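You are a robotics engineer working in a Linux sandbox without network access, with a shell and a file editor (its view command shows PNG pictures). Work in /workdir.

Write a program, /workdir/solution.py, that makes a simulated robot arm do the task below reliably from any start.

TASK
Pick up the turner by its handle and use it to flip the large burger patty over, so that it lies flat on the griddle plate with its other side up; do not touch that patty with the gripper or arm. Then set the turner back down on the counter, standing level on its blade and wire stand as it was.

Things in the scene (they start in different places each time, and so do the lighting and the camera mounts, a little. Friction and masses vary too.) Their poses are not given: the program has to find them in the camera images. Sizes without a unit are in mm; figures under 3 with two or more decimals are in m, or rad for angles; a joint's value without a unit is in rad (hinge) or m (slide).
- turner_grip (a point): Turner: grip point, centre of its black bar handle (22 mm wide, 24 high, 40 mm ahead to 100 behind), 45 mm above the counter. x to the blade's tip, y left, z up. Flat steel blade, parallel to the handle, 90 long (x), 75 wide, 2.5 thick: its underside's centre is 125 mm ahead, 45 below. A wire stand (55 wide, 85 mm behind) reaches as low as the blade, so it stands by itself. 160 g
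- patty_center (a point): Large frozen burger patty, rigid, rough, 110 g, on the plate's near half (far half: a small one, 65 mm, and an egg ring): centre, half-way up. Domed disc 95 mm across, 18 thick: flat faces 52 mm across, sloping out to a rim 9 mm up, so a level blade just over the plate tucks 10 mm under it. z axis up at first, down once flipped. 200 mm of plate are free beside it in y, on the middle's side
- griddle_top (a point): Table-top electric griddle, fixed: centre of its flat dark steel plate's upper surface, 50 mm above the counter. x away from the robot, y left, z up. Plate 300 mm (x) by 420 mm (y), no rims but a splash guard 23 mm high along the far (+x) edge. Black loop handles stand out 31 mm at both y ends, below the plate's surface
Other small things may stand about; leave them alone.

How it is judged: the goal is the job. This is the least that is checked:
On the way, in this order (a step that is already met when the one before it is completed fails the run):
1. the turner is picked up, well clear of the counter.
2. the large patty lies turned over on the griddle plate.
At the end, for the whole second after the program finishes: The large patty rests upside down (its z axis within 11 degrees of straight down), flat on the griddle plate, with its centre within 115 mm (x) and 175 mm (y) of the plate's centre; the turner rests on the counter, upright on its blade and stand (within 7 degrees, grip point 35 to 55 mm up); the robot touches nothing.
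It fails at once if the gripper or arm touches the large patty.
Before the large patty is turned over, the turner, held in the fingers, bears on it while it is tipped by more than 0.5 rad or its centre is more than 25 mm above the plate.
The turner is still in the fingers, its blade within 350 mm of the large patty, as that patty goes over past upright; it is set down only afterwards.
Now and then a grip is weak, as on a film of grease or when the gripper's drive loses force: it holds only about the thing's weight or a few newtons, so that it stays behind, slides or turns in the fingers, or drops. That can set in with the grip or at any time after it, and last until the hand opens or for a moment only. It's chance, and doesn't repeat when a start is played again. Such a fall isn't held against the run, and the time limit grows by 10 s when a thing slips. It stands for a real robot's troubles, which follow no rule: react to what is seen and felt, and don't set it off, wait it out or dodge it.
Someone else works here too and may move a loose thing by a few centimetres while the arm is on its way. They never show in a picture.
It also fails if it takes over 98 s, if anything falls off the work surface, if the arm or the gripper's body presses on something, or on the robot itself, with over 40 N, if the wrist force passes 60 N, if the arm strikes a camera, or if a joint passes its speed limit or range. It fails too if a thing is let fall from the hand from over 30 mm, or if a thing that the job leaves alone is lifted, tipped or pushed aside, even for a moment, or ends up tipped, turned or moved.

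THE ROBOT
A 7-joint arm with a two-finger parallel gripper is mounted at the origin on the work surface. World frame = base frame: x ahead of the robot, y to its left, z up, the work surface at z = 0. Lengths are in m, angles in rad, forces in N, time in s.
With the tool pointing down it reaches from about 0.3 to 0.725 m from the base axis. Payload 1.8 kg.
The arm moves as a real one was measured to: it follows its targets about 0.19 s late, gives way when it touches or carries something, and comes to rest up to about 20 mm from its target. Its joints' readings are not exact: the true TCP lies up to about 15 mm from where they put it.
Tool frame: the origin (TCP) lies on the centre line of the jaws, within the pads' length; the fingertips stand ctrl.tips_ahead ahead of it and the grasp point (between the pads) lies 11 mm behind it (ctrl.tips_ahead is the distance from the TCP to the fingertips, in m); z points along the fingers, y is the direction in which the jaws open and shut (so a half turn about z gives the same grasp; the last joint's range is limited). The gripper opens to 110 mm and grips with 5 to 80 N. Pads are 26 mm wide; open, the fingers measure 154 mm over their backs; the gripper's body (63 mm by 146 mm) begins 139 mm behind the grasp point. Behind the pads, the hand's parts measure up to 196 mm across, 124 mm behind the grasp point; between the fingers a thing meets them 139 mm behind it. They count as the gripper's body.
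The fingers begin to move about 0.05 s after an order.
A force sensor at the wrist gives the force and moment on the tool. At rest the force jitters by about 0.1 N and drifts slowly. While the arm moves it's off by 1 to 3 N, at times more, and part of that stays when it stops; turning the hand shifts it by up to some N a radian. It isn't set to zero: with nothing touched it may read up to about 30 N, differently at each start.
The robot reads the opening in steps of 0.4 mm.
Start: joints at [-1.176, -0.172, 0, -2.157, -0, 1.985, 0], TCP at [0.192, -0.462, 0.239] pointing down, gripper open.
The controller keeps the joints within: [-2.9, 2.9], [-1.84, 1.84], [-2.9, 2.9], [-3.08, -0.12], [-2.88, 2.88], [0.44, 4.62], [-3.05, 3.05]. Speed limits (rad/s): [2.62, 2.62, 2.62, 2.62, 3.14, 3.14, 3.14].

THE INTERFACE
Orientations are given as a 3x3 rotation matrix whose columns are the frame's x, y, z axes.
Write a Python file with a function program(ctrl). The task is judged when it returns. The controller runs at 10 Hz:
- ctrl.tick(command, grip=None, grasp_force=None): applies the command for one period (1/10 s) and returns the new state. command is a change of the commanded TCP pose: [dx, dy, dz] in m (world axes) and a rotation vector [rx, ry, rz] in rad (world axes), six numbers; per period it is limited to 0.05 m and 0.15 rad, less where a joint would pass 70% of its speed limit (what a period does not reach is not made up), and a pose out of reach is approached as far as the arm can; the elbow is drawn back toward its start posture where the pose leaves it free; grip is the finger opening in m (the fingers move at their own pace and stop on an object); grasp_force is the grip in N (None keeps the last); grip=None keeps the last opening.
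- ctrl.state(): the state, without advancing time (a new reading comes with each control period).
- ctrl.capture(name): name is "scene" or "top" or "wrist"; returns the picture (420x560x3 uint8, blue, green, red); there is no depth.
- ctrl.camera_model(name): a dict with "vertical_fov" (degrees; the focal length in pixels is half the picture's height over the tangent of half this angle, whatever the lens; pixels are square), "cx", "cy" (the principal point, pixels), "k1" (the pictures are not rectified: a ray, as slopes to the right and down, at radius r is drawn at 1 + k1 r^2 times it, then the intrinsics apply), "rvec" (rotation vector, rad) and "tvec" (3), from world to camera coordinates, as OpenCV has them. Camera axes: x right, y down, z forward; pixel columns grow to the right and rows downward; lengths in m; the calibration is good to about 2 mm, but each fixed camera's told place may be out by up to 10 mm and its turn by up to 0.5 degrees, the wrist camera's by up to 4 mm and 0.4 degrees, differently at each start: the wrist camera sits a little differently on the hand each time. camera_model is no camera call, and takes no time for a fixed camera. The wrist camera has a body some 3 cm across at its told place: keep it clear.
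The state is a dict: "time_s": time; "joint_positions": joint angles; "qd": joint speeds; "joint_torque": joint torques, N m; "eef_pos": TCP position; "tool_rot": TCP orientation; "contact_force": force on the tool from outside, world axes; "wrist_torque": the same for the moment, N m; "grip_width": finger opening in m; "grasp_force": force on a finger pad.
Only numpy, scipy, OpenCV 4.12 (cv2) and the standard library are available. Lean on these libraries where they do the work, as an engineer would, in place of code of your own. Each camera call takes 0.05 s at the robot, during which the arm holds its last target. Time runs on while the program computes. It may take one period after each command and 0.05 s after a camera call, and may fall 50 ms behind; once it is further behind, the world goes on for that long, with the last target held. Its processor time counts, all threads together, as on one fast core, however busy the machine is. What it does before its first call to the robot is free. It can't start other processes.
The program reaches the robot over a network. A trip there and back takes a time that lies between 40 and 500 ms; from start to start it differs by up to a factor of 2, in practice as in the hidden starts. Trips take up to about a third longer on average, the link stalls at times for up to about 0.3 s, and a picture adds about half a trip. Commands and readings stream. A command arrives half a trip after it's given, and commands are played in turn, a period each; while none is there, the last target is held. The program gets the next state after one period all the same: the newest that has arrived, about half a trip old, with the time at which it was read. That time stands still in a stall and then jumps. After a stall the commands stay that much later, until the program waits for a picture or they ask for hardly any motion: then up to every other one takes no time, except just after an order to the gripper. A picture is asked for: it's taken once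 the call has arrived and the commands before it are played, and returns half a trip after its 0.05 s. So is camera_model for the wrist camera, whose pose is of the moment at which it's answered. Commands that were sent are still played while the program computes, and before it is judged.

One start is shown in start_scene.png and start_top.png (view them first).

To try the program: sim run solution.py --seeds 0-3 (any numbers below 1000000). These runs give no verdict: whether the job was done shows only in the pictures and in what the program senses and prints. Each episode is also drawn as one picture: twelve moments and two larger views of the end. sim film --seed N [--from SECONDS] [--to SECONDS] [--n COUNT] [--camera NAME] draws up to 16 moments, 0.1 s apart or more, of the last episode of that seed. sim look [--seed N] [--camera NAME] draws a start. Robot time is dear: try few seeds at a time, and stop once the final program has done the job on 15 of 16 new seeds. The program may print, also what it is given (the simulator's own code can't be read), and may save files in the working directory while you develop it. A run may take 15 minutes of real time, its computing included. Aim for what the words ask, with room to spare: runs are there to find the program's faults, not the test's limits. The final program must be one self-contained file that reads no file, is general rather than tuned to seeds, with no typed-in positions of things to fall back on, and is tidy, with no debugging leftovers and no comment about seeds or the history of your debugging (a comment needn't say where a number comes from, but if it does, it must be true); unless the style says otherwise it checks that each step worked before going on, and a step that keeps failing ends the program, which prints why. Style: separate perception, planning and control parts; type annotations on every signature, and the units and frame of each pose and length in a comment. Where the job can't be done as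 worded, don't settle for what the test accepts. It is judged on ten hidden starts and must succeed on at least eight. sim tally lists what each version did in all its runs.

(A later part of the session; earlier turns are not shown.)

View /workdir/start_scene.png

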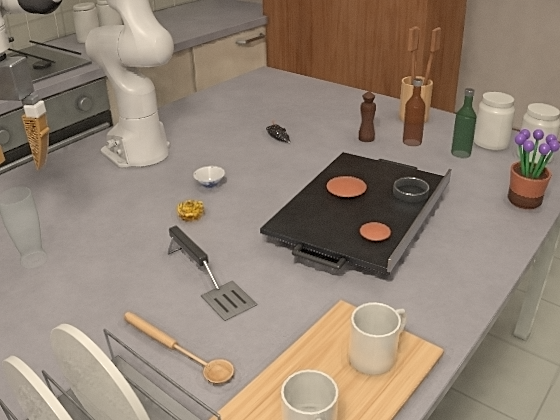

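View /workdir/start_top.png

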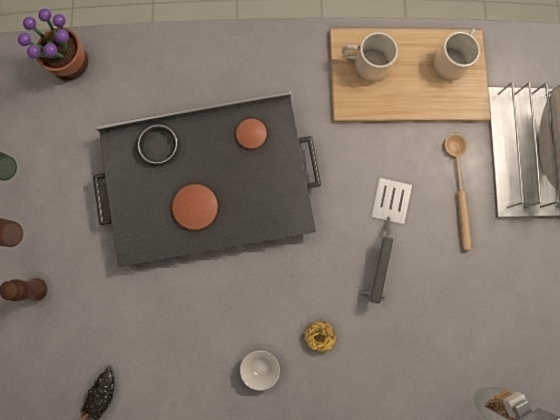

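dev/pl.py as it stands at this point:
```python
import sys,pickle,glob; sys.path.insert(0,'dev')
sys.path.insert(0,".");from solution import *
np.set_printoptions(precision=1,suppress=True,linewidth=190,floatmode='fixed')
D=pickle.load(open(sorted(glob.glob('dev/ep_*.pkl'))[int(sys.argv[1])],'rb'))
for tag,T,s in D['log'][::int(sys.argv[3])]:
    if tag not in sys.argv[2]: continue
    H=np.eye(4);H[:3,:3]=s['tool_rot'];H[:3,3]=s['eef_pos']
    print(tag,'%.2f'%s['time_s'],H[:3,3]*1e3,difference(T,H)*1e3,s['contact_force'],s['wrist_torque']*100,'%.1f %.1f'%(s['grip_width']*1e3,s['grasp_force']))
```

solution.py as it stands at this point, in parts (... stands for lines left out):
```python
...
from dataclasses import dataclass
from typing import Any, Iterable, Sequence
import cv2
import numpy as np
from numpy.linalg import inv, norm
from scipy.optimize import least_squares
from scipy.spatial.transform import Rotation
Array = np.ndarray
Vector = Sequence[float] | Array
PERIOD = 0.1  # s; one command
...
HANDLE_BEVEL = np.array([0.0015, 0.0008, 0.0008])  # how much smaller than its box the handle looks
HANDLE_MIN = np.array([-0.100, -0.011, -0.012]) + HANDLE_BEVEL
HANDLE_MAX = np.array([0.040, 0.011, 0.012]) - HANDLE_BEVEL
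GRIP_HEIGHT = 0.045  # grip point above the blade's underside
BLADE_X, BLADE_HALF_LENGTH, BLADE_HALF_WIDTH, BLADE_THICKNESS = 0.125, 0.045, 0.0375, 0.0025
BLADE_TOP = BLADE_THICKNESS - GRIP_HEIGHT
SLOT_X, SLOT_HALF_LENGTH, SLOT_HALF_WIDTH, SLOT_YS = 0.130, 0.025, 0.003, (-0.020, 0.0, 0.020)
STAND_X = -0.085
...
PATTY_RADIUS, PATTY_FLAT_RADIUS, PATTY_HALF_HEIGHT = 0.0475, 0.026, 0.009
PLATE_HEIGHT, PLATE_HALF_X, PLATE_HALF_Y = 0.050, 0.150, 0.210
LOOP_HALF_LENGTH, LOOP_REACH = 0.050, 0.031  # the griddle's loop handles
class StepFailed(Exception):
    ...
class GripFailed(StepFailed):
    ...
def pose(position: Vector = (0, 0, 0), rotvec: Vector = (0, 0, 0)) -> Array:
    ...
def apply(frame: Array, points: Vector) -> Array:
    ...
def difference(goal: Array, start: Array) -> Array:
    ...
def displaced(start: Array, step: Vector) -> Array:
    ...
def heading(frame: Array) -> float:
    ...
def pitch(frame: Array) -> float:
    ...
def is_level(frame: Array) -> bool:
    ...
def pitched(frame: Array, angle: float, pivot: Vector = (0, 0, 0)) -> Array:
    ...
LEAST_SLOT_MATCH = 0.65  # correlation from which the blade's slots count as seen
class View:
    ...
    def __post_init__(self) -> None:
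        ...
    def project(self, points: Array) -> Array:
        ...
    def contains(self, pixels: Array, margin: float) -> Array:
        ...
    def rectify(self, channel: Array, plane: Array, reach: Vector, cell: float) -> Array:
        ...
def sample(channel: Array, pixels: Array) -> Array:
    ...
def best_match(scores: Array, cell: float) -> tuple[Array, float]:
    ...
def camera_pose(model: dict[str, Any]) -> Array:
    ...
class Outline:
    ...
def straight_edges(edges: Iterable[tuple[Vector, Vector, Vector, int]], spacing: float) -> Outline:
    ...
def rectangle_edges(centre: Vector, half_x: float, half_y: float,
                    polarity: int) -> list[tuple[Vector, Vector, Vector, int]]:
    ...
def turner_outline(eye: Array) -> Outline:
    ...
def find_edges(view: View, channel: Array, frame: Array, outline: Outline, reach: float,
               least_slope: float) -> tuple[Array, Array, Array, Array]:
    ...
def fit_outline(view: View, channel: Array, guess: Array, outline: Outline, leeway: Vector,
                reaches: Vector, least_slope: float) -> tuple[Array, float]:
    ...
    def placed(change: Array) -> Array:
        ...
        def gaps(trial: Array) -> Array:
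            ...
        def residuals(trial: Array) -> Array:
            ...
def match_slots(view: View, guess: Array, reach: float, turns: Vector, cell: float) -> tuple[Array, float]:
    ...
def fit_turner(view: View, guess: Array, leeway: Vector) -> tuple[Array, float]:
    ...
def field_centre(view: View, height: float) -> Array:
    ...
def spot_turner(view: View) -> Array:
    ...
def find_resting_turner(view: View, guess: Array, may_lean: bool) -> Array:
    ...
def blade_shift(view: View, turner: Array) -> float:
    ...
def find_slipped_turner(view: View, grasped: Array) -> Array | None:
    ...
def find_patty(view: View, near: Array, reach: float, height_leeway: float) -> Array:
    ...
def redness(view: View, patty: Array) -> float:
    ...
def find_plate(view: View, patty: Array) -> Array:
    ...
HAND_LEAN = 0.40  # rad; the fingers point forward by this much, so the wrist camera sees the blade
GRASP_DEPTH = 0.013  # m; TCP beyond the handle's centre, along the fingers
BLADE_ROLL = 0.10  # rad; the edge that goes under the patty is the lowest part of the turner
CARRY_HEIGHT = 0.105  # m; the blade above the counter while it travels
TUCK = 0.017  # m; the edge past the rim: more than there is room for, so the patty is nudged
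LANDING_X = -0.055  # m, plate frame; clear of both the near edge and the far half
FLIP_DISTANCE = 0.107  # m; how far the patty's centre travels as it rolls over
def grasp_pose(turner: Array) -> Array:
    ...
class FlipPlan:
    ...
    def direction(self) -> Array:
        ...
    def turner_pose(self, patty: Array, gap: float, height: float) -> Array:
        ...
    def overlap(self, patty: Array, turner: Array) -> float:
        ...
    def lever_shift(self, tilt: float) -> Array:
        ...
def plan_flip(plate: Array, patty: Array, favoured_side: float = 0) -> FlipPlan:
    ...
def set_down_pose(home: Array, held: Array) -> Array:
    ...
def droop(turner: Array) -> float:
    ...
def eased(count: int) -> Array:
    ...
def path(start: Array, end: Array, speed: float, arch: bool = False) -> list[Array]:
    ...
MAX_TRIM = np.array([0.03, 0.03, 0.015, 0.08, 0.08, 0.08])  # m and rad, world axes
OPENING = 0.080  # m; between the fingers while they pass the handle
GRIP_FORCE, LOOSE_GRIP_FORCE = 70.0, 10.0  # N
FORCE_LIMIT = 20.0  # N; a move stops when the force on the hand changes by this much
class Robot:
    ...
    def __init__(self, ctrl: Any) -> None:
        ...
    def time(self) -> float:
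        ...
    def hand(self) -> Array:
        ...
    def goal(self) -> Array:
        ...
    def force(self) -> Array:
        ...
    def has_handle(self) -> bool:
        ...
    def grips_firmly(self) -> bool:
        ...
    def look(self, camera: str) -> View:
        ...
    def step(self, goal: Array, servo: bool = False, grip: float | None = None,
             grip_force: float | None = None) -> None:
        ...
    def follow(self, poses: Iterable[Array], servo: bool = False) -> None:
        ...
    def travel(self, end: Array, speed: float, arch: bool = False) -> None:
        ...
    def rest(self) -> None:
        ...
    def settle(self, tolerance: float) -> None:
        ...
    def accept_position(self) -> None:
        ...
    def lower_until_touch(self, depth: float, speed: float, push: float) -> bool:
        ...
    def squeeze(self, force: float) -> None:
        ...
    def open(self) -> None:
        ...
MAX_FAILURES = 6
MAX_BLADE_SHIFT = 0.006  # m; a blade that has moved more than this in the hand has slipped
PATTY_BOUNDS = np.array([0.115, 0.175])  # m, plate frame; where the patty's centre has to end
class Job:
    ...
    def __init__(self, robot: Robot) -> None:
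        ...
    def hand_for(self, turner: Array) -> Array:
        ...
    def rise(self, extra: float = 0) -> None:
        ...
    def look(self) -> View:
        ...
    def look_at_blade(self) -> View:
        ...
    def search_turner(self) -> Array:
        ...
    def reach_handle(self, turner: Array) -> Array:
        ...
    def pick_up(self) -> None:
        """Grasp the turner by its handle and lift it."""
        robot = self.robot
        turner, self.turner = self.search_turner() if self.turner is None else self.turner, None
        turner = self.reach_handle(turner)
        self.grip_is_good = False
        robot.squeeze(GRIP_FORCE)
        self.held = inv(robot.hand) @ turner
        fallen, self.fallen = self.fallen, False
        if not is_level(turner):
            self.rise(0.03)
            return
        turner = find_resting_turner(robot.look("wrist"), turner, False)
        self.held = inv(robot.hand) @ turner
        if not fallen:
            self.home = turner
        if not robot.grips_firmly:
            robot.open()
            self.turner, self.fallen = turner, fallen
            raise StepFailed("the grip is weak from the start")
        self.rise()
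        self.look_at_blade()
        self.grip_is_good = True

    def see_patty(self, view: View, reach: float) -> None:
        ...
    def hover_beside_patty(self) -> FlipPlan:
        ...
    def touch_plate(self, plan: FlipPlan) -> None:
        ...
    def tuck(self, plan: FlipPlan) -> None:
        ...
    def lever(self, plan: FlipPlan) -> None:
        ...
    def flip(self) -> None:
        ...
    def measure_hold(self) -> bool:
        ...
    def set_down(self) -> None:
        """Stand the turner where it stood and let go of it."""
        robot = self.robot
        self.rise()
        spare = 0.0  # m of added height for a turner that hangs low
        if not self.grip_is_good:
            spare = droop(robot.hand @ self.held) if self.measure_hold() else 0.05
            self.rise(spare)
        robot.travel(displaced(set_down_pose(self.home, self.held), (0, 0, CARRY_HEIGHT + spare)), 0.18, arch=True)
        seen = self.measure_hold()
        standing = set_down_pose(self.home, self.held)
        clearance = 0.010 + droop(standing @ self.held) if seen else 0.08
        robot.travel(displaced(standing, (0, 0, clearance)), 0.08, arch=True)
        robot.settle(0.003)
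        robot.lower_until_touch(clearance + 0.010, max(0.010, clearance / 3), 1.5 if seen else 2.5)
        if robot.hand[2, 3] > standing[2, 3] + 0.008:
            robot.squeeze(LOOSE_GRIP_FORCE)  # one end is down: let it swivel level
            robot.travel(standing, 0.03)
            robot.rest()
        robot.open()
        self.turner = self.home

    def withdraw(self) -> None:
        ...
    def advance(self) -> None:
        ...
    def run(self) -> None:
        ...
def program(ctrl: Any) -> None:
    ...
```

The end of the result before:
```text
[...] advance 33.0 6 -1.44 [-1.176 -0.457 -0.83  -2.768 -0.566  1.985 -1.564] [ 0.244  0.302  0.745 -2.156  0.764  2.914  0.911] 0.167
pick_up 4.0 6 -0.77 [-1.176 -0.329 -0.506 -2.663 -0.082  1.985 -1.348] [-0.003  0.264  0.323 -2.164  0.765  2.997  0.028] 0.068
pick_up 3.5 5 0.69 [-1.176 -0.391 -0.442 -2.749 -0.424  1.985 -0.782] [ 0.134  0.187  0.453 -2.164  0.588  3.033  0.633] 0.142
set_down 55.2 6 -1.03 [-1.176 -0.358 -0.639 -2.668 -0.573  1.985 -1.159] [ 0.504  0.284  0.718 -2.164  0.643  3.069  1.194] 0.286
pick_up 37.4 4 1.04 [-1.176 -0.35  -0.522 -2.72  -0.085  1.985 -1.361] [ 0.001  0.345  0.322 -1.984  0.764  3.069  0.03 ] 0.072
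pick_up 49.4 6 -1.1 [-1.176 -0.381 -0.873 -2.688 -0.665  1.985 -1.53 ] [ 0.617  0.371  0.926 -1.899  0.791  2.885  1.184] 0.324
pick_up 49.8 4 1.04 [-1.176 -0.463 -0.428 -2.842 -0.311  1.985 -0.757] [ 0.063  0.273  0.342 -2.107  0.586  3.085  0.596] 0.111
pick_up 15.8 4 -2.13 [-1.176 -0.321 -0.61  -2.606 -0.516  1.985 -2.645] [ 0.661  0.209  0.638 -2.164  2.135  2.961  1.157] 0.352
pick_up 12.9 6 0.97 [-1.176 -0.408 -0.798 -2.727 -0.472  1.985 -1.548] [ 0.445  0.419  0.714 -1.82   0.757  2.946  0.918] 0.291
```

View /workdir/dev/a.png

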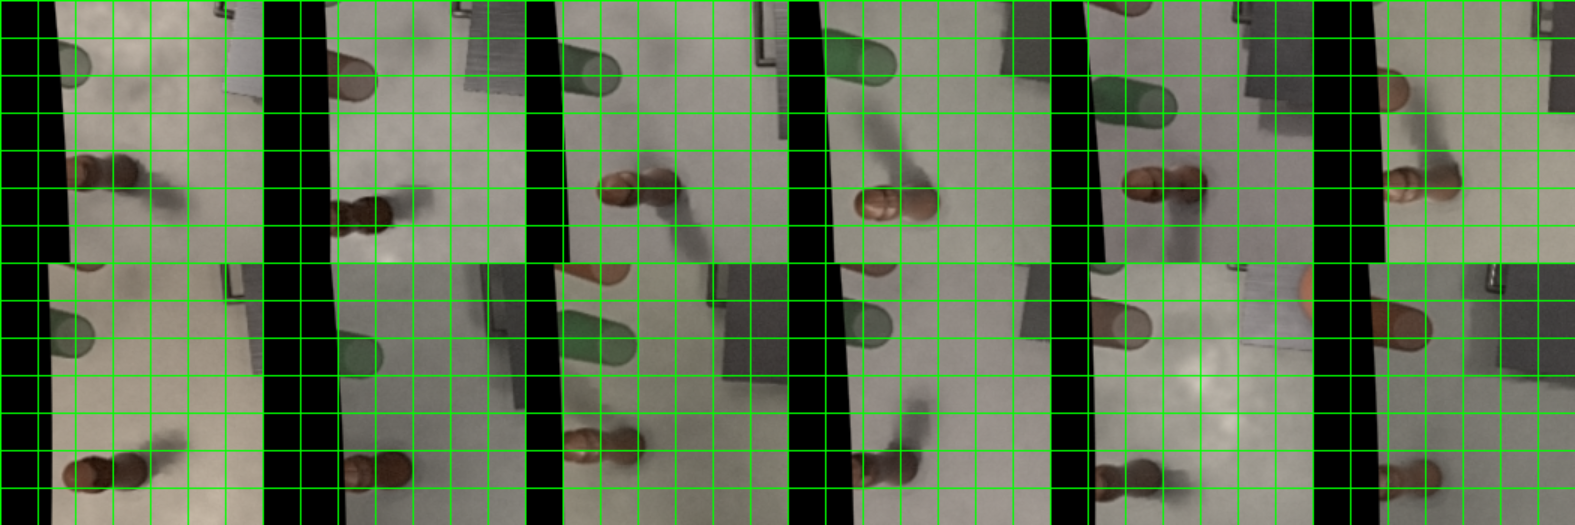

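```bash
cd /workdir; sed -n 1,400p solution.py
```

```bash
cd /workdir; sed -n 400,660p solution.py; awk 'length>110{print FILENAME": "FNR": "length}' solution.py
```

```text
"""Flip the large patty with the turner, then stand the turner back on the counter.

The blade's side edge is tucked under the patty's rim and led along an arc, so that the patty
rolls over its opposite rim onto the free part of the plate.

Lengths are in m, angles in rad, forces in N, times in s. A pose is a 4x4 matrix that takes
points from the frame it names to the world frame, unless a comment gives another frame.
Turner frame: origin at the grip point, x to the blade's tip, y left, z up.
Plate frame: origin at the centre of the plate's surface, x away from the robot, y left, z up.
"""
from dataclasses import dataclass
from typing import Any, Iterable, Sequence

import cv2
import numpy as np
from numpy.linalg import inv, norm
from scipy.optimize import least_squares
from scipy.spatial.transform import Rotation

Array = np.ndarray
Vector = Sequence[float] | Array

PERIOD = 0.1  # s; one command

# Turner (m, turner frame). The slots and the handle's bevel were measured in camera pictures.
HANDLE_BEVEL = np.array([0.0015, 0.0008, 0.0008])  # how much smaller than its box the handle looks
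HANDLE_MIN = np.array([-0.100, -0.011, -0.012]) + HANDLE_BEVEL
HANDLE_MAX = np.array([0.040, 0.011, 0.012]) - HANDLE_BEVEL
GRIP_HEIGHT = 0.045  # grip point above the blade's underside
BLADE_X, BLADE_HALF_LENGTH, BLADE_HALF_WIDTH, BLADE_THICKNESS = 0.125, 0.045, 0.0375, 0.0025
BLADE_TOP = BLADE_THICKNESS - GRIP_HEIGHT
SLOT_X, SLOT_HALF_LENGTH, SLOT_HALF_WIDTH, SLOT_YS = 0.130, 0.025, 0.003, (-0.020, 0.0, 0.020)
STAND_X = -0.085

# Patty and plate (m).
PATTY_RADIUS, PATTY_FLAT_RADIUS, PATTY_HALF_HEIGHT = 0.0475, 0.026, 0.009
PLATE_HEIGHT, PLATE_HALF_X, PLATE_HALF_Y = 0.050, 0.150, 0.210
LOOP_HALF_LENGTH, LOOP_REACH = 0.050, 0.031  # the griddle's loop handles


class StepFailed(Exception):
    """A step did not work; the message says why."""


class GripFailed(StepFailed):
    """The turner is not held as it was grasped: the grip is weak, or it slid, turned or fell."""


# --------------------------------------------------------------------------------------------
# Geometry
# --------------------------------------------------------------------------------------------

def pose(position: Vector = (0, 0, 0), rotvec: Vector = (0, 0, 0)) -> Array:
    """Pose from a position (m) and a rotation vector (rad), both in the parent frame."""
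    result = np.eye(4)
    result[:3, :3] = cv2.Rodrigues(np.array(rotvec, float))[0]
    result[:3, 3] = position
    return result


def apply(frame: Array, points: Vector) -> Array:
    """Points (..., 3; m) given in `frame`, expressed in its parent frame."""
    return np.asarray(points, float) @ frame[:3, :3].T + frame[:3, 3]


def difference(goal: Array, start: Array) -> Array:
    """Shift (m) and rotation vector (rad) from `start` to `goal`, in their parent's axes."""
    turn = Rotation.from_matrix(goal[:3, :3] @ start[:3, :3].T).as_rotvec()
    return np.r_[goal[:3, 3] - start[:3, 3], turn]


def displaced(start: Array, step: Vector) -> Array:
    """`start` after a shift (m) and, if given, a turn on the spot (rad) in its parent's axes."""
    result = start.copy()
    result[:3, 3] += step[:3]
    if len(step) == 6:
        result[:3, :3] = pose(rotvec=step[3:])[:3, :3] @ start[:3, :3]
    return result


def heading(frame: Array) -> float:
    """Direction of the frame's x axis about the world's z axis (rad)."""
    return float(np.arctan2(frame[1, 0], frame[0, 0]))


def pitch(frame: Array) -> float:
    """How far the frame's x axis points below the level (rad)."""
    return float(-np.arcsin(frame[2, 0]))


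def is_level(frame: Array) -> bool:
    """Whether the frame's z axis is within about 5 degrees of straight up."""
    return bool(frame[2, 2] > np.cos(0.09))


def pitched(frame: Array, angle: float, pivot: Vector = (0, 0, 0)) -> Array:
    """`frame` turned by `angle` (rad) about its y axis through `pivot` (m, in `frame`)."""
    return frame @ pose(pivot, (0, angle, 0)) @ pose(np.negative(pivot))


# --------------------------------------------------------------------------------------------
# Perception
# --------------------------------------------------------------------------------------------

LEAST_SLOT_MATCH = 0.65  # correlation from which the blade's slots count as seen


@dataclass
class View:
    """A picture with the camera that took it."""

    image: Array  # blue, green, red
    model: dict[str, Any]  # lens data, as from ctrl.camera_model
    camera: Array  # camera pose (m, world frame)

    def __post_init__(self) -> None:
        self.focal = self.image.shape[0] / 2 / np.tan(np.radians(self.model["vertical_fov"]) / 2)
        self.centre = np.array([self.model["cx"], self.model["cy"]])
        colour = self.image.astype(np.float32)
        self.brightness = cv2.cvtColor(colour, cv2.COLOR_BGR2GRAY) / 255
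        self.log_brightness = np.log(self.brightness + 0.08)
        blue, green, self.red = cv2.split(colour / 255)
        self.meat = self.red - green - np.abs(green - blue)  # positive for red, not for orange or grey

    def project(self, points: Array) -> Array:
        """Pixels of points (..., 3; m, world frame)."""
        local = (points - self.camera[:3, 3]) @ self.camera[:3, :3]
        slopes = np.clip(local[..., :2] / np.maximum(local[..., 2:], 1e-3), -1, 1)
        bend = 1 + self.model["k1"] * (slopes ** 2).sum(axis=-1, keepdims=True)
        return slopes * bend * self.focal + self.centre

    def contains(self, pixels: Array, margin: float) -> Array:
        """Which pixels lie at least `margin` pixels inside the picture."""
        size = np.array(self.image.shape[1::-1])
        return np.all((pixels >= margin) & (pixels <= size - 1 - margin), axis=-1)

    def rectify(self, channel: Array, plane: Array, reach: Vector, cell: float) -> Array:
        """A channel on a pose's xy plane, within +-reach (m) of its origin; rows run along x."""
        xs, ys = (cell * np.arange(-round(r / cell), round(r / cell) + 1) for r in reach)
        grid = np.stack(np.broadcast_arrays(xs[:, None], ys[None, :], 0.0), axis=-1)
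        return sample(channel, self.project(apply(plane, grid)))


def sample(channel: Array, pixels: Array) -> Array:
    """Interpolated values of a one-channel picture at pixels (rows, columns, 2)."""
    return cv2.remap(channel, pixels.astype(np.float32), None, cv2.INTER_LINEAR,
                     borderMode=cv2.BORDER_REPLICATE)


def best_match(scores: Array, cell: float) -> tuple[Array, float]:
    """Shift (m, in the rectified plane) from the middle of a score map to its peak, and the peak."""
    _, score, _, (column, row) = cv2.minMaxLoc(scores)
    return np.r_[(np.array([row, column]) - (np.array(scores.shape) - 1) / 2) * cell, 0], score


def camera_pose(model: dict[str, Any]) -> Array:
    """Camera pose (m, world frame) from a camera model."""
    return inv(pose(model["tvec"], model["rvec"]))


@dataclass
class Outline:
    """Points along a thing's edges (m, in its own frame)."""

    points: Array
    along: Array  # unit direction of the edge
    outward: Array  # a direction that leaves the thing
    polarity: Array  # +1: the picture's value rises outward; -1: it falls; 0: either


def straight_edges(edges: Iterable[tuple[Vector, Vector, Vector, int]], spacing: float) -> Outline:
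    """Outline from (start, end, outward, polarity) edges, with a point every `spacing` m."""
    rows = []
    for start, end, outward, polarity in edges:
        span = np.subtract(end, start)
        length = norm(span)
        count = max(1, round(length / spacing))
        rows += [np.r_[start + span * (i + 0.5) / count, span / length, outward, polarity]
                 for i in range(count)]
    table = np.array(rows)
    return Outline(table[:, :3], table[:, 3:6], table[:, 6:9], table[:, 9])


def rectangle_edges(centre: Vector, half_x: float, half_y: float,
                    polarity: int) -> list[tuple[Vector, Vector, Vector, int]]:
    """The four edges of a level rectangle (m, in the frame of its centre's coordinates)."""
    x, y = np.array([half_x, 0, 0]), np.array([0, half_y, 0])
    return [(centre + out - side, centre + out + side, out / norm(out), polarity)
            for out, side in ((x, y), (-x, y), (y, x), (-y, x))]


def turner_outline(eye: Array) -> Outline:
    """Slots, blade and handle silhouette as seen from `eye` (m, turner frame)."""
    edges = rectangle_edges((BLADE_X, 0, BLADE_TOP), BLADE_HALF_LENGTH, BLADE_HALF_WIDTH, 0)
    for y in SLOT_YS:
        edges += rectangle_edges((SLOT_X, y, BLADE_TOP), SLOT_HALF_LENGTH, SLOT_HALF_WIDTH, 1)
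    bounds = {-1: HANDLE_MIN, 1: HANDLE_MAX}
    for a, b in ((0, 1), (0, 2), (1, 2)):
        for sign_a, sign_b in ((-1, -1), (-1, 1), (1, -1), (1, 1)):
            start, end, outward = HANDLE_MIN.copy(), HANDLE_MAX.copy(), np.zeros(3)
            for axis, sign in ((a, sign_a), (b, sign_b)):
                start[axis] = end[axis] = bounds[sign][axis]
                outward[axis] = sign
            if (eye - start)[a] * sign_a * (eye - start)[b] * sign_b < 0:
                edges.append((start, end, outward, 1))
    return straight_edges(edges, 0.005)


def find_edges(view: View, channel: Array, frame: Array, outline: Outline, reach: float,
               least_slope: float) -> tuple[Array, Array, Array, Array]:
    """Search across an outline, placed at the pose `frame`, within `reach` pixels for steps.

    Returns per outline point: the step's pixel, the edge's normal in the picture, whether a
    step of `least_slope` per pixel was found, and whether the point lies in the picture.
    """
    pixels = view.project(apply(frame, outline.points))
    along = view.project(apply(frame, outline.points + 1e-3 * outline.along)) - pixels
    outward = view.project(apply(frame, outline.points + 1e-3 * outline.outward)) - pixels
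    normals = along[:, ::-1] * (1, -1) / (norm(along, axis=1, keepdims=True) + 1e-9)
    normals *= np.sign((normals * outward).sum(axis=1, keepdims=True))
    offsets = np.arange(-reach - 1.5, reach + 1.6, 0.5)
    profiles = sample(channel, pixels[:, None] + offsets[:, None] * normals[:, None])
    slopes = (profiles[:, 4:] - profiles[:, :-4]) / 2
    polarity = outline.polarity[:, None]
    slopes = np.where(polarity == 0, np.abs(slopes), slopes * polarity)
    best = slopes[:, 1:-1].argmax(axis=1) + 1
    before, peak, after = (slopes[np.arange(len(best)), best + k] for k in (-1, 0, 1))
    shift = offsets[best + 2] + 0.25 * (after - before) / np.maximum(2 * peak - before - after, 1e-6)
    inside = view.contains(pixels, reach + 2)
    found = inside & (peak > least_slope) & (peak >= before) & (peak >= after)
    return pixels + shift[:, None] * normals, normals, found, inside


def fit_outline(view: View, channel: Array, guess: Array, outline: Outline, leeway: Vector,
                reaches: Vector, least_slope: float) -> tuple[Array, float]:
    """Pose (m, world frame) that lays an outline on the picture's edges, and the share that fits.

    `leeway` is how far the guess may be out, along (m) and about (rad) its own axes.
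    """
    def placed(change: Array) -> Array:
        return guess @ pose(*np.split(change * leeway, 2))

    change = np.zeros(6)
    for reach in reaches:
        pixels, normals, found, inside = find_edges(view, channel, placed(change), outline, reach, least_slope)

        def gaps(trial: Array) -> Array:
            drawn = view.project(apply(placed(trial), outline.points[found]))
            return ((drawn - pixels[found]) * normals[found]).sum(axis=1)

        def residuals(trial: Array) -> Array:
            return np.r_[np.arcsinh(gaps(trial) * 4 / reach), trial]

        change = least_squares(residuals, change, method="lm", ftol=1e-3, max_nfev=70).x
    return placed(change), float((np.abs(gaps(change)) < 1).sum() / max(inside.sum(), 20))


def match_slots(view: View, guess: Array, reach: float, turns: Vector, cell: float) -> tuple[Array, float]:
    """Turner pose (m, world frame) at which the blade's slots match best, and their correlation.

    The blade is sought in the plane of the guess, within `reach` m and the `turns` (rad).
    """
    half = round(0.036 / cell)
    xs, ys = np.mgrid[-half:half + 1, -half:half + 1] * cell
    plane = guess @ pose((SLOT_X, 0, BLADE_TOP))
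    picture = view.rectify(view.log_brightness, plane, (reach + half * cell,) * 2, cell)
    picture = np.minimum(picture - cv2.morphologyEx(picture, cv2.MORPH_CLOSE, np.ones((half // 3 | 1,) * 2)), 0)
    picture[::2, ::2] -= 0.05  # a faint texture keeps blank areas from correlating
    best, best_score = guess, -1.0
    for turn in turns:
        u, v = xs * np.cos(turn) + ys * np.sin(turn), ys * np.cos(turn) - xs * np.sin(turn)
        across = np.abs(v[..., None] - SLOT_YS).min(axis=-1)
        depth = np.minimum(SLOT_HALF_WIDTH - across, SLOT_HALF_LENGTH - np.abs(u))
        template = -np.clip(0.5 + depth / cell / 1.5, 0, 1).astype(np.float32)
        shift, score = best_match(cv2.matchTemplate(picture, template, cv2.TM_CCOEFF_NORMED), cell)
        if score > best_score:
            best = plane @ pose(shift, (0, 0, turn)) @ pose((-SLOT_X, 0, -BLADE_TOP))
            best_score = score
    return best, best_score


def fit_turner(view: View, guess: Array, leeway: Vector) -> tuple[Array, float]:
    """Turner pose (m, world frame) refined on its edges, and the share of them that fits."""
    outline = turner_outline(apply(inv(guess), view.camera[:3, 3]))
    return fit_outline(view, view.brightness, guess, outline, leeway, (5, 3, 2, 2), 0.015)


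def field_centre(view: View, height: float) -> Array:
    """Point (m, world frame) at which the camera's axis meets the level plane z = height."""
    eye, axis = view.camera[:3, 3], view.camera[:3, 2]
    return eye + axis * (height - eye[2]) / axis[2]


def spot_turner(view: View) -> Array:
    """Rough pose (m, world frame) of the turner, taken as level, from the overhead camera."""
    middle = pose(field_centre(view, GRIP_HEIGHT))
    turner, score = match_slots(view, middle, 0.55, np.arange(-1.5, 1.51, 0.15), 0.0025)
    if score < LEAST_SLOT_MATCH:
        raise StepFailed("the turner is not to be seen from above with its blade up")
    return fit_turner(view, turner, (0.01, 0.01, 0, 0, 0, 0.1))[0]


def find_resting_turner(view: View, guess: Array, may_lean: bool) -> Array:
    """Pose (m, world frame) of the turner near `guess`, from the wrist camera.

    With `may_lean` its blade may lie on something, so that it leans back on its stand.
    """
    leeway = (0.01, 0.01, 0.01, 0.1 * may_lean, 0.1 * may_lean, 0.1)
    best, best_share = None, 0.5
    for angle in np.arange(0, -0.55, -0.1) if may_lean else [0]:
        leaning = pitched(guess, angle, (STAND_X, 0, -GRIP_HEIGHT))
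        turner, score = match_slots(view, leaning, 0.06, np.arange(-0.4, 0.41, 0.1), 0.0015)
        if score > LEAST_SLOT_MATCH:
            turner, share = fit_turner(view, turner, leeway)
            if share > best_share:
                best, best_share = turner, share
    if best is None:
        raise StepFailed("the wrist camera does not find the turner where it should be")
    return best


def blade_shift(view: View, turner: Array) -> float:
    """How far (m) the blade appears from where the turner's pose (m, world frame) puts it."""
    seen, score = match_slots(view, turner, 0.015, [0], 0.001)
    return float(norm(seen[:3, 3] - turner[:3, 3])) if score > LEAST_SLOT_MATCH else np.inf


def find_slipped_turner(view: View, grasped: Array) -> Array | None:
    """Pose (m, world frame) of a turner that has turned in the jaws from the pose `grasped`."""
    best, best_share = None, 0.45
    for angle in np.arange(-0.3, 1.01, 0.08):
        turner, score = match_slots(view, pitched(grasped, angle), 0.015, [0], 0.0015)
        if score > LEAST_SLOT_MATCH:
            turner, share = fit_turner(view, turner, (0.005, 0.002, 0.005, 0.01, 0.05, 0.01))
            if share > best_share:
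                best, best_share = turner, share
    return best


def find_patty(view: View, near: Array, reach: float, height_leeway: float) -> Array:
    """Centre (m, world frame) of the large patty, lying flat within `reach` m of the point `near`."""
    cell = 0.003
    half = round(1.3 * PATTY_RADIUS / cell)
    radii = np.hypot(*np.mgrid[-half:half + 1, -half:half + 1]) * cell / PATTY_RADIUS
    template = ((radii < 1) * 1.0 - ((radii > 1.1) & (radii < 1.3)) * 2.0).astype(np.float32)
    picture = view.rectify(view.meat, pose(near), (reach + half * cell,) * 2, cell)
    scores = cv2.matchTemplate(np.clip(picture / 0.05 - 0.4, 0, 1), template, cv2.TM_CCORR)
    shift, score = best_match(scores / (radii < 1).sum(), cell)

    angles = np.linspace(0, 2 * np.pi, 72, endpoint=False)
    radial = np.c_[np.cos(angles), np.sin(angles), np.zeros(len(angles))]
    rim = Outline(PATTY_RADIUS * radial, np.cross((0, 0, 1), radial), radial, -np.ones(len(angles)))
    leeway = (0.01, 0.01, height_leeway, 0, 0, 0)
    patty, share = fit_outline(view, view.red, pose(near + shift), rim, leeway, (7, 3, 2), 0.03)
    if score < 0.35 or share < 0.5:
        raise StepFailed("the large patty is not to be seen lying flat")
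    return patty[:3, 3]


def redness(view: View, patty: Array) -> float:
    """How red the upper face of the patty (m, world frame) is; its browned side is far less so."""
    return float(np.median(view.rectify(view.meat, pose(patty), (PATTY_FLAT_RADIUS,) * 2, 0.002)))


def find_plate(view: View, patty: Array) -> Array:
    """Pose (m, world frame) of the plate on which the patty (m, world frame) lies."""
    cell = 0.003
    half_x, half_y = round(PLATE_HALF_X / cell), round(PLATE_HALF_Y / cell)
    loop_x, loop_y = round(LOOP_HALF_LENGTH / cell), round(LOOP_REACH / cell)
    sides = np.zeros((2 * half_x + 1, 2 * (half_y + loop_y) + 1), np.float32)
    ends = sides.copy()
    sides[[0, -1], loop_y:-loop_y] = 1
    ends[:, [loop_y, -1 - loop_y]] = 1
    ends[half_x - loop_x:half_x + loop_x, [0, 2, -3, -1]] = 1
    best, best_score = np.eye(4), 0.0
    for turn in np.arange(-0.5, 0.51, 0.02):
        plane = pose((patty[0], patty[1], PLATE_HEIGHT), (0, 0, turn))
        picture = view.rectify(view.log_brightness, plane, (2 * PLATE_HALF_X, 2 * PLATE_HALF_Y), cell)
        steps = [np.minimum(np.abs(slope) / 0.08, 1) for slope in np.gradient(picture)]
        scores = sum(cv2.matchTemplate(step, lines, cv2.TM_CCORR) for step, lines in zip(steps, (sides, ends)))
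        shift, score = best_match(scores / (sides.sum() + ends.sum()), cell)
        if score > best_score:
            best, best_score = plane @ pose(shift), score
    if best_score < 0.5:
        raise StepFailed("the griddle plate was not found")
    return best


# --------------------------------------------------------------------------------------------
# Planning
# --------------------------------------------------------------------------------------------

HAND_LEAN = 0.40  # rad; the fingers point forward by this much, so the wrist camera sees the blade
GRASP_DEPTH = 0.013  # m; TCP beyond the handle's centre, along the fingers
BLADE_ROLL = 0.10  # rad; the edge that goes under the patty is the lowest part of the turner
CARRY_HEIGHT = 0.105  # m; the blade above the counter while it travels
TUCK = 0.017  # m; the edge past the rim: more than there is room for, so the patty is nudged
LANDING_X = -0.055  # m, plate frame; clear of both the near edge and the far half
FLIP_DISTANCE = 0.107  # m; how far the patty's centre travels as it rolls over
```

```text


def grasp_pose(turner: Array) -> Array:
    """TCP pose for grasping a turner at the given pose (both m, world frame)."""
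    lean = HAND_LEAN + min(pitch(turner), 0)
    return turner @ pose(rotvec=(0, -lean, 0)) @ np.diag([1.0, -1, -1, 1]) @ pose((0, 0, GRASP_DEPTH))


@dataclass
class FlipPlan:
    """The way the patty is to roll: toward the plate's middle, sideways to the blade."""

    side: float  # +1: to the turner's left; -1: to its right
    yaw: float  # the turner's heading (rad, world frame)

    @property
    def direction(self) -> Array:
        """Unit vector (world frame) in which the patty rolls."""
        return self.side * np.array([-np.sin(self.yaw), np.cos(self.yaw), 0])

    def turner_pose(self, patty: Array, gap: float, height: float) -> Array:
        """Turner pose with its edge `gap` m short of the patty's rim and `height` m above the plate.

        `patty` is the patty's centre; it and the result are in m, world frame.
        """
        edge = patty - (PATTY_RADIUS + gap) * self.direction + (0, 0, height - PATTY_HALF_HEIGHT)
        return (pose(edge, (0, 0, self.yaw)) @ pose(rotvec=(-self.side * BLADE_ROLL, 0, 0))
                @ pose((-BLADE_X, -self.side * BLADE_HALF_WIDTH, GRIP_HEIGHT)))

    def overlap(self, patty: Array, turner: Array) -> float:
        """How far (m) the edge is past the rim, from the patty's centre and the turner's pose (world frame)."""
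        return float(PATTY_RADIUS + BLADE_HALF_WIDTH - self.side * apply(inv(turner), patty)[1])

    def lever_shift(self, tilt: float) -> Array:
        """Shift (m, world frame) of the tucked edge that tips the patty by `tilt` (rad).

        The patty rocks on its flat face's far edge, then on its far rim. The edge presses on
        a little, so that it cannot slide out. Points are complex: forward + up * 1j (m).
        """
        tucked = complex(0.013 - PATTY_RADIUS, 0.0035)
        foot, rim = complex(PATTY_FLAT_RADIUS, 0), complex(PATTY_RADIUS, PATTY_HALF_HEIGHT)
        rocked = min(tilt, np.angle(rim - foot))
        edge, rim = (foot + (point - foot) * np.exp(-1j * rocked) for point in (tucked, rim))
        shift = rim + (edge - rim) * np.exp(-1j * (tilt - rocked)) - tucked + 0.005 * tilt
        return shift.real * self.direction + (0, 0, shift.imag)


def plan_flip(plate: Array, patty: Array, favoured_side: float = 0) -> FlipPlan:
    """Plan for a plate pose and a patty centre (both m, world frame).

    Near the plate's middle there is room on both sides, and the favoured side is kept.
    """
    x, y, _ = apply(inv(plate), patty)
    side = -1.0 if y > 0.02 * favoured_side else 1.0
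    slant = np.clip((LANDING_X - x) / FLIP_DISTANCE, 0, 0.3)
    return FlipPlan(side, heading(plate) - side * slant)


def set_down_pose(home: Array, held: Array) -> Array:
    """TCP pose that stands the turner at `home` (both m, world frame), as level as the hand can.

    `held` is the turner's pose in the tool frame (m).
    """
    excess = pitch(home @ inv(held)) - pitch(grasp_pose(home))
    return pitched(home, np.clip(excess, -0.4, 0.5) - excess) @ inv(held)


def droop(turner: Array) -> float:
    """How much lower (m) blade or stand reach than if the turner (m, world frame) were level."""
    ends = apply(turner, [(x, 0, -GRIP_HEIGHT) for x in (BLADE_X + BLADE_HALF_LENGTH, STAND_X)])
    return max(0.0, turner[2, 3] - GRIP_HEIGHT - ends[:, 2].min())


def eased(count: int) -> Array:
    """`count` shares of a move, up to 1, that start and stop gently."""
    shares = np.linspace(0, 1, count + 1)[1:]
    return shares ** 2 * (3 - 2 * shares)


def path(start: Array, end: Array, speed: float, arch: bool = False) -> list[Array]:
    """One pose per period from `start` to `end` (m, world frame) at a mean `speed` (m/s).

    With `arch` the path rises early or sinks late.
    """
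    step = difference(end, start)
    duration = max(norm(step[:3]) / speed, norm(step[3:]) / 0.6)
    poses = []
    for share in eased(round(duration / PERIOD) + 3):
        part = step * share
        if arch:
            part[2] = step[2] * (share ** 2 if step[2] < 0 else 1 - (1 - share) ** 2)
        poses.append(displaced(start, part))
    return poses


# --------------------------------------------------------------------------------------------
# Control
# --------------------------------------------------------------------------------------------

MAX_TRIM = np.array([0.03, 0.03, 0.015, 0.08, 0.08, 0.08])  # m and rad, world axes
OPENING = 0.080  # m; between the fingers while they pass the handle
GRIP_FORCE, LOOSE_GRIP_FORCE = 70.0, 10.0  # N
FORCE_LIMIT = 20.0  # N; a move stops when the force on the hand changes by this much


class Robot:
    """The arm, its gripper and the cameras. Poses are of the TCP (m, world frame, as read)."""

    def __init__(self, ctrl: Any) -> None:
        self.ctrl = ctrl
        asked = self.time
        self.wrist_model = ctrl.camera_model("wrist")
        self.lag = int(np.clip(round((self.time - asked + 0.38) / PERIOD), 6, 9))  # periods, order to reading
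        self.wrist_mount = inv(self.hand) @ camera_pose(self.wrist_model)  # m, tool frame
        self.goals = [self.hand] * self.lag  # the latest intended poses, oldest first
        self.trims = [np.zeros(6)] * self.lag  # what was added to each (m, rad; world axes)
        self.start = self.hand
        self.gripping = False

    @property
    def time(self) -> float:
        return self.ctrl.state()["time_s"]

    @property
    def hand(self) -> Array:
        state = self.ctrl.state()
        result = pose(state["eef_pos"])
        result[:3, :3] = state["tool_rot"]
        return result

    @property
    def goal(self) -> Array:
        return self.goals[-1]

    @property
    def force(self) -> Array:
        """Force on the hand (N, world axes), with the sensor's unknown offset."""
        return np.array(self.ctrl.state()["contact_force"])

    @property
    def has_handle(self) -> bool:
        return 0.015 < self.ctrl.state()["grip_width"] < 0.028

    @property
    def grips_firmly(self) -> bool:
        return self.ctrl.state()["grasp_force"] > 0.6 * GRIP_FORCE

    def look(self, camera: str) -> View:
        """Picture from a camera; for the wrist camera the arm must be at rest."""
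        image = self.ctrl.capture(camera)
        self.goals, self.trims = [self.goal] * self.lag, [self.trims[-1]] * self.lag
        if camera == "wrist":
            return View(image, self.wrist_model, self.hand @ self.wrist_mount)
        model = self.ctrl.camera_model(camera)
        return View(image, model, camera_pose(model))

    def step(self, goal: Array, servo: bool = False, grip: float | None = None,
             grip_force: float | None = None) -> None:
        """Command one period. With `servo` the target is trimmed until the arm is truly at the goal."""
        trim = self.trims[-1]
        if servo:
            on_its_way = trim - self.trims[0]
            trim = trim + 0.25 * (difference(self.goals[0], self.hand) - on_its_way)
            trim = np.clip(trim, -MAX_TRIM, MAX_TRIM)
        elif norm(difference(goal, self.goal)[:2]) > 0.01:
            trim = 0.8 * trim  # a trim holds only near the place where it was found
        command = difference(displaced(goal, trim), displaced(self.goal, self.trims[-1]))
        self.ctrl.tick(command, grip=grip, grasp_force=grip_force)
        self.goals, self.trims = self.goals[1:] + [goal], self.trims[1:] + [trim]
        if self.gripping and not self.has_handle:
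            self.gripping = False
            raise GripFailed("the turner is out of the fingers")

    def follow(self, poses: Iterable[Array], servo: bool = False) -> None:
        """Command a pose per period; on meeting an obstacle, back off and fail."""
        free = self.force
        for goal in poses:
            self.step(goal, servo)
            if norm(self.force - free) > FORCE_LIMIT:
                for earlier in path(self.goal, self.hand, 0.3):
                    self.step(earlier)
                raise StepFailed("the hand ran into something")

    def travel(self, end: Array, speed: float, arch: bool = False) -> None:
        """Move freely to a pose at a mean speed (m/s); the arm is still arriving on return."""
        self.follow(path(self.goal, end, speed, arch))

    def rest(self) -> None:
        """Wait until a picture asked for now finds the arm at rest."""
        self.follow([self.goal] * 4)

    def settle(self, tolerance: float) -> None:
        """Trim until the hand is within `tolerance` (m) of its goal, or nearly two seconds have passed."""
        self.follow([self.goal] * self.lag)
        for _ in range(16):
            error = difference(self.goal, self.hand)
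            if max(norm(error[:3]), norm(error[3:]) * BLADE_X) < tolerance:
                break
            self.step(self.goal, servo=True)

    def accept_position(self) -> None:
        """Take the place where the resting hand is as its goal, without changing the arm's target."""
        reached = self.goal.copy()
        reached[:2, 3] = self.hand[:2, 3]
        trim = self.trims[-1] + difference(self.goal, reached)
        self.goals, self.trims = [reached] * self.lag, [trim] * self.lag

    def lower_until_touch(self, depth: float, speed: float, push: float) -> bool:
        """Sink by at most `depth` (m) at `speed` (m/s) until something pushes back with `push` (N)."""
        start, forces = self.goal, []
        for count in range(1, round(depth / speed / PERIOD) + self.lag):
            self.step(displaced(start, (0, 0, -min(count * speed * PERIOD, depth))))
            forces.append(self.force[2])
            if count > self.lag and min(forces[-2:]) - np.median(forces[:-2]) > push:
                return True
        return False

    def squeeze(self, force: float) -> None:
        """Grip the handle with `force` (N)."""
        for _ in range(self.lag + 3):
            self.step(self.goal, grip=0.0, grip_force=force)
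        self.gripping = True

    def open(self) -> None:
        """Let go, and wait until the fingers are clear of the handle."""
        self.gripping = False
        for _ in range(20):
            self.step(self.goal, grip=OPENING)
            if self.ctrl.state()["grip_width"] > 0.035:
                return
        raise StepFailed("the fingers do not open")


# --------------------------------------------------------------------------------------------
# The job
# --------------------------------------------------------------------------------------------

MAX_FAILURES = 6
MAX_BLADE_SHIFT = 0.006  # m; a blade that has moved more than this in the hand has slipped
PATTY_BOUNDS = np.array([0.115, 0.175])  # m, plate frame; where the patty's centre has to end


class Job:
    """The steps of the task and what is known of the scene (m, world frame)."""

    def __init__(self, robot: Robot) -> None:
        self.robot = robot
        view = robot.look("top")
        self.patty = find_patty(view, field_centre(view, PLATE_HEIGHT + PATTY_HALF_HEIGHT), 0.5, 0)
        self.plate = find_plate(view, self.patty)
        self.turner: Array | None = spot_turner(view)  # where it rests; None if that is not known
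        self.home = self.turner  # the level pose at which it is set down
        self.held = np.eye(4)  # its pose in the tool frame while it is gripped
        self.fallen = False  # it got out of the fingers and may lean on something
        self.grip_is_good = False
        self.raw_redness: float | None = None  # of the patty's first side, in the wrist camera
        self.levered = False  # the patty has been levered, so it may be over
        self.flipped = False

    def hand_for(self, turner: Array) -> Array:
        """TCP pose that gives the held turner a pose (both m, world frame)."""
solution.py: 245: 111
solution.py: 267: 112
solution.py: 380: 111
solution.py: 430: 112
solution.py: 834: 115
```

```bash
cd /workdir; python3 - <<'E'
s=open('solution.py').read()
def rep(a,b):
    global s
    assert s.count(a)==1,a
    s=s.replace(a,b)
i=s.index("    scores = cv2.matchTemplate(np.clip(picture / 0.05");j=s.index("def redness")
s=s[:i]+'''    scores = cv2.matchTemplate(np.clip((picture - 0.018) / 0.025, 0, 1), template, cv2.TM_CCORR)
    scores /= (radii < 1).sum()

    angles = np.linspace(0, 2 * np.pi, 72, endpoint=False)
    radial = np.c_[np.cos(angles), np.sin(angles), np.zeros(len(angles))]
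    rim = Outline(PATTY_RADIUS * radial, np.cross((0, 0, 1), radial), radial, -np.ones(len(angles)))
    leeway = (0.01, 0.01, height_leeway, 0, 0, 0)
    for _ in range(4):  # the reddest discs in turn, until one has a rim of the right size
        shift, score = best_match(scores, cell)
        patty, share = fit_outline(view, view.red, pose(near + shift), rim, leeway, (7, 3, 2), 0.03)
        if score > 0.25 and share > 0.5:
            return patty[:3, 3]
        cv2.circle(scores, cv2.minMaxLoc(scores)[3], half, 0, cv2.FILLED)
    raise StepFailed("the large patty is not to be seen lying flat")


'''+s[j:]
rep('''        """Grip the handle with `force` (N)."""
        for _ in range(self.lag + 3):
            self.step(self.goal, grip=0.0, grip_force=force)
        self.gripping = True
''','''        """Grip the handle with `force` (N); the next step fails if it is not between the fingers."""
        for count in range(25):
            self.step(self.goal, grip=0.0, grip_force=force)
            if count > self.lag + 1 and self.has_handle:
                break
        self.gripping = True
''')
rep('''        pixels, normals, found, inside = find_edges(view, channel, placed(change), outline, reach, least_slope)
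''','''        frame = placed(change)
        pixels, normals, found, inside = find_edges(view, channel, frame, outline, reach, least_slope)
''')
rep('''    picture = np.minimum(picture - cv2.morphologyEx(picture, cv2.MORPH_CLOSE, np.ones((half // 3 | 1,) * 2)), 0)
''','''    picture -= cv2.morphologyEx(picture, cv2.MORPH_CLOSE, np.ones((half // 3 | 1,) * 2))  # narrow dark marks
''')
rep('''        scores = sum(cv2.matchTemplate(step, lines, cv2.TM_CCORR) for step, lines in zip(steps, (sides, ends)))
''','''        scores = sum(cv2.matchTemplate(step, lines, cv2.TM_CCORR)
                     for step, lines in zip(steps, (sides, ends)))
''')
rep('''"""How far (m) the edge is past the rim, from the patty's centre and the turner's pose (world frame)."""''','''"""How far (m) the edge is past the rim, for a patty centre and turner pose (m, world frame)."""''')
rep('''        robot.travel(displaced(set_down_pose(self.home, self.held), (0, 0, CARRY_HEIGHT + spare)), 0.18, arch=True)
''','''        above = displaced(set_down_pose(self.home, self.held), (0, 0, CARRY_HEIGHT + spare))
        robot.travel(above, 0.18, arch=True)
''')
rep('''    def time(self) -> float:
''','''    def time(self) -> float:
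        """When the newest state was read (s)."""
''')
rep('''    def hand(self) -> Array:
''','''    def hand(self) -> Array:
        """Measured TCP pose (m, world frame)."""
''')
rep('''    def goal(self) -> Array:
''','''    def goal(self) -> Array:
        """Intended TCP pose (m, world frame)."""
''')
rep('''    def has_handle(self) -> bool:
''','''    def has_handle(self) -> bool:
        """Whether the finger opening (m) is that of the handle."""
''')
rep('''    def grips_firmly(self) -> bool:
''','''    def grips_firmly(self) -> bool:
        """Whether the pads bear most of the force that was asked for."""
''')
rep("        self.start = self.hand\n","        self.start = self.hand  # m, world frame; out of the overhead camera's way\n")
rep('''        turner, self.turner = self.search_turner() if self.turner is None else self.turner, None
''','''        turner = self.search_turner() if self.turner is None else self.turner
        self.turner = None
''')
rep("""            self.rise(0.03)
            return
""","""            self.rise(0.03)
            return  # such a grip is good only for standing the turner level
""")
rep('''rows run along x."""''','''rows run along x.

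        `plane` is in m, world frame; `cell` is the size of a pixel of the result (m).
        """''')
rep("# Turner (m, turner frame). The slots and the handle's bevel were measured in camera pictures.","# Turner (m, turner frame). The slots and the handle's bevel are estimates from camera pictures.")
open('solution.py','w').write(s)
E
cat > dev/t6.py <<'E'
import sys,pickle,glob; sys.path.insert(0,'.')
from solution import *
np.set_printoptions(precision=3,suppress=True,linewidth=190)
for f in sorted(glob.glob('dev/ep_*.pkl'))[2:]:
    D=pickle.load(open(f,'rb'));n,im,m,c,h,tag=D['shots'][0];v=View(im,m,c)
    o=[find_patty(v,field_centre(v,.059),.5,0)[:2],spot_turner(v)[:2,3]]
    for n,im,m,c,h,tag in D['shots']:
        if n!='wrist' or h[1,3]<-.19: continue
        v=View(im,m,c)
        try:o.append(int(1e3*redness(v,find_patty(v,np.array([.63,h[1,3],.072]),.2,.01))))
        except StepFailed: o.append('x')
    print(*o)
E
python3 dev/t6.py && sim run solution.py --seeds 100-107
```

```text
[0.63  0.127] [ 0.505 -0.252] 188 193 199 82
[0.639 0.134] [ 0.477 -0.305] 196 193 198 66
[0.635 0.231] [ 0.551 -0.303] 164 161 165 69
[0.643 0.106] [ 0.534 -0.261] 171 184 191 76
[0.654 0.183] [ 0.508 -0.284] 175 173 175 78
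[0.607 0.089] [ 0.485 -0.298] 159 157 173 79
[0.641 0.034] [ 0.488 -0.297] 213 214 216 93
[0.599 0.089] [ 0.477 -0.317] 164 142 172 58
[0.606 0.116] [ 0.51  -0.225] 161 164 168 49
[0.653 0.252] [ 0.519 -0.307] 160 156 157 84
[0.644 0.119] [ 0.491 -0.252] 169 175 175 176 176 178 48
[0.627 0.091] [ 0.508 -0.333] 199 200 199 201 200 200 200 62
[0.642 0.028] [ 0.483 -0.323] 176 181 188 71
[0.626 0.083] [ 0.507 -0.245] 192 193 199 205 88
[0.639 0.162] [ 0.529 -0.278] 212 216 216 71 67 x x x x
[0.642 0.028] [ 0.483 -0.323] 172 172 160 176 180 187 67
[0.633 0.217] [ 0.518 -0.31 ] 175 175 x 176 175 175 176 82
[0.614 0.023] [ 0.534 -0.299] 179 171 194 x 174 175 181 184 196 58
[0.672 0.244] [ 0.499 -0.288] 172 167 169 59
[0.613 0.187] [ 0.505 -0.348] 148 148 152 58
seed 100: ran (52.16 s, 0.53 s of it while the program computed)
  peaks (forces smoothed over 0.04 s; joint_speed as a share of its limit): {'wrist_N': 4.19, 'joint_speed': 0.29}
  printed:
    At 9.7 s: the grip is weak from the start.
    At 13.3 s: the grip is weak from the start.
    Done at 50.7 s: the patty is turned over and the turner stands on the counter.
seed 101: ran (46.79 s, 0.52 s of it while the program computed)
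  peaks (forces smoothed over 0.04 s; joint_speed as a share of its limit): {'wrist_N': 4.98, 'joint_speed': 0.21}
  printed:
    Done at 45.3 s: the patty is turned over and the turner stands on the counter.
seed 102: ran (46.78 s, 0.53 s of it while the program computed)
  peaks (forces smoothed over 0.04 s; joint_speed as a share of its limit): {'wrist_N': 5.83, 'joint_speed': 0.33}; upsets: ['turner was moved 26 mm at 3.7 s']
  printed:
    Done at 45.3 s: the patty is turned over and the turner stands on the counter.
seed 103: ran (52.44 s, 0.53 s of it while the program computed)
  peaks (forces smoothed over 0.04 s; joint_speed as a share of its limit): {'wrist_N': 2.58, 'joint_speed': 0.25}; upsets: ['turner was moved 18 mm at 3.6 s']
  printed:
    At 11.2 s: the grip is weak from the start.
    Done at 50.9 s: the patty is turned over and the turner stands on the counter.
seed 104: ran (51.03 s, 0.52 s of it while the program computed)
  peaks (forces smoothed over 0.04 s; joint_speed as a share of its limit): {'wrist_N': 4.95, 'joint_speed': 0.27}
  printed:
    Done at 49.5 s: the patty is turned over and the turner stands on the counter.
seed 105: stopped at 98.01 s: out of time (98.01 s, 0.48 s of it while the program computed)
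  peaks (forces smoothed over 0.04 s; joint_speed as a share of its limit): {'wrist_N': 4.26, 'joint_speed': 0.41}; upsets: ['turner was moved 29 mm at 4.3 s']
  printed:
    At 27.5 s: the large patty is not to be seen lying flat.
    At 40.9 s: the large patty is not to be seen lying flat.
    At 53.8 s: the large patty is not to be seen lying flat.
    At 67.1 s: the large patty is not to be seen lying flat.
    At 80.3 s: the large patty is not to be seen lying flat.
    At 94.2 s: the large patty is not to be seen lying flat.
seed 106: ran (45.08 s, 0.51 s of it while the program computed)
  peaks (forces smoothed over 0.04 s; joint_speed as a share of its limit): {'wrist_N': 3.51, 'joint_speed': 0.33}
  printed:
    Done at 43.6 s: the patty is turned over and the turner stands on the counter.
seed 107: ran (43.58 s, 0.48 s of it while the program computed)
  peaks (forces smoothed over 0.04 s; joint_speed as a share of its limit): {'wrist_N': 2.52, 'joint_speed': 0.31}
  printed:
    Done at 42.2 s: the patty is turned over and the turner stands on the counter.
seed 100 drawn, picture: /workdir/pics/film_44_100.png
seed 101 drawn, picture: /workdir/pics/film_44_101.png
seed 102 drawn, picture: /workdir/pics/film_44_102.png
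seed 103 drawn, picture: /workdir/pics/film_44_103.png
seed 104 drawn, picture: /workdir/pics/film_44_104.png
seed 105 drawn, picture: /workdir/pics/film_44_105.png
seed 106 drawn, picture: /workdir/pics/film_44_106.png
seed 107 drawn, picture: /workdir/pics/film_44_107.png
8 run
```

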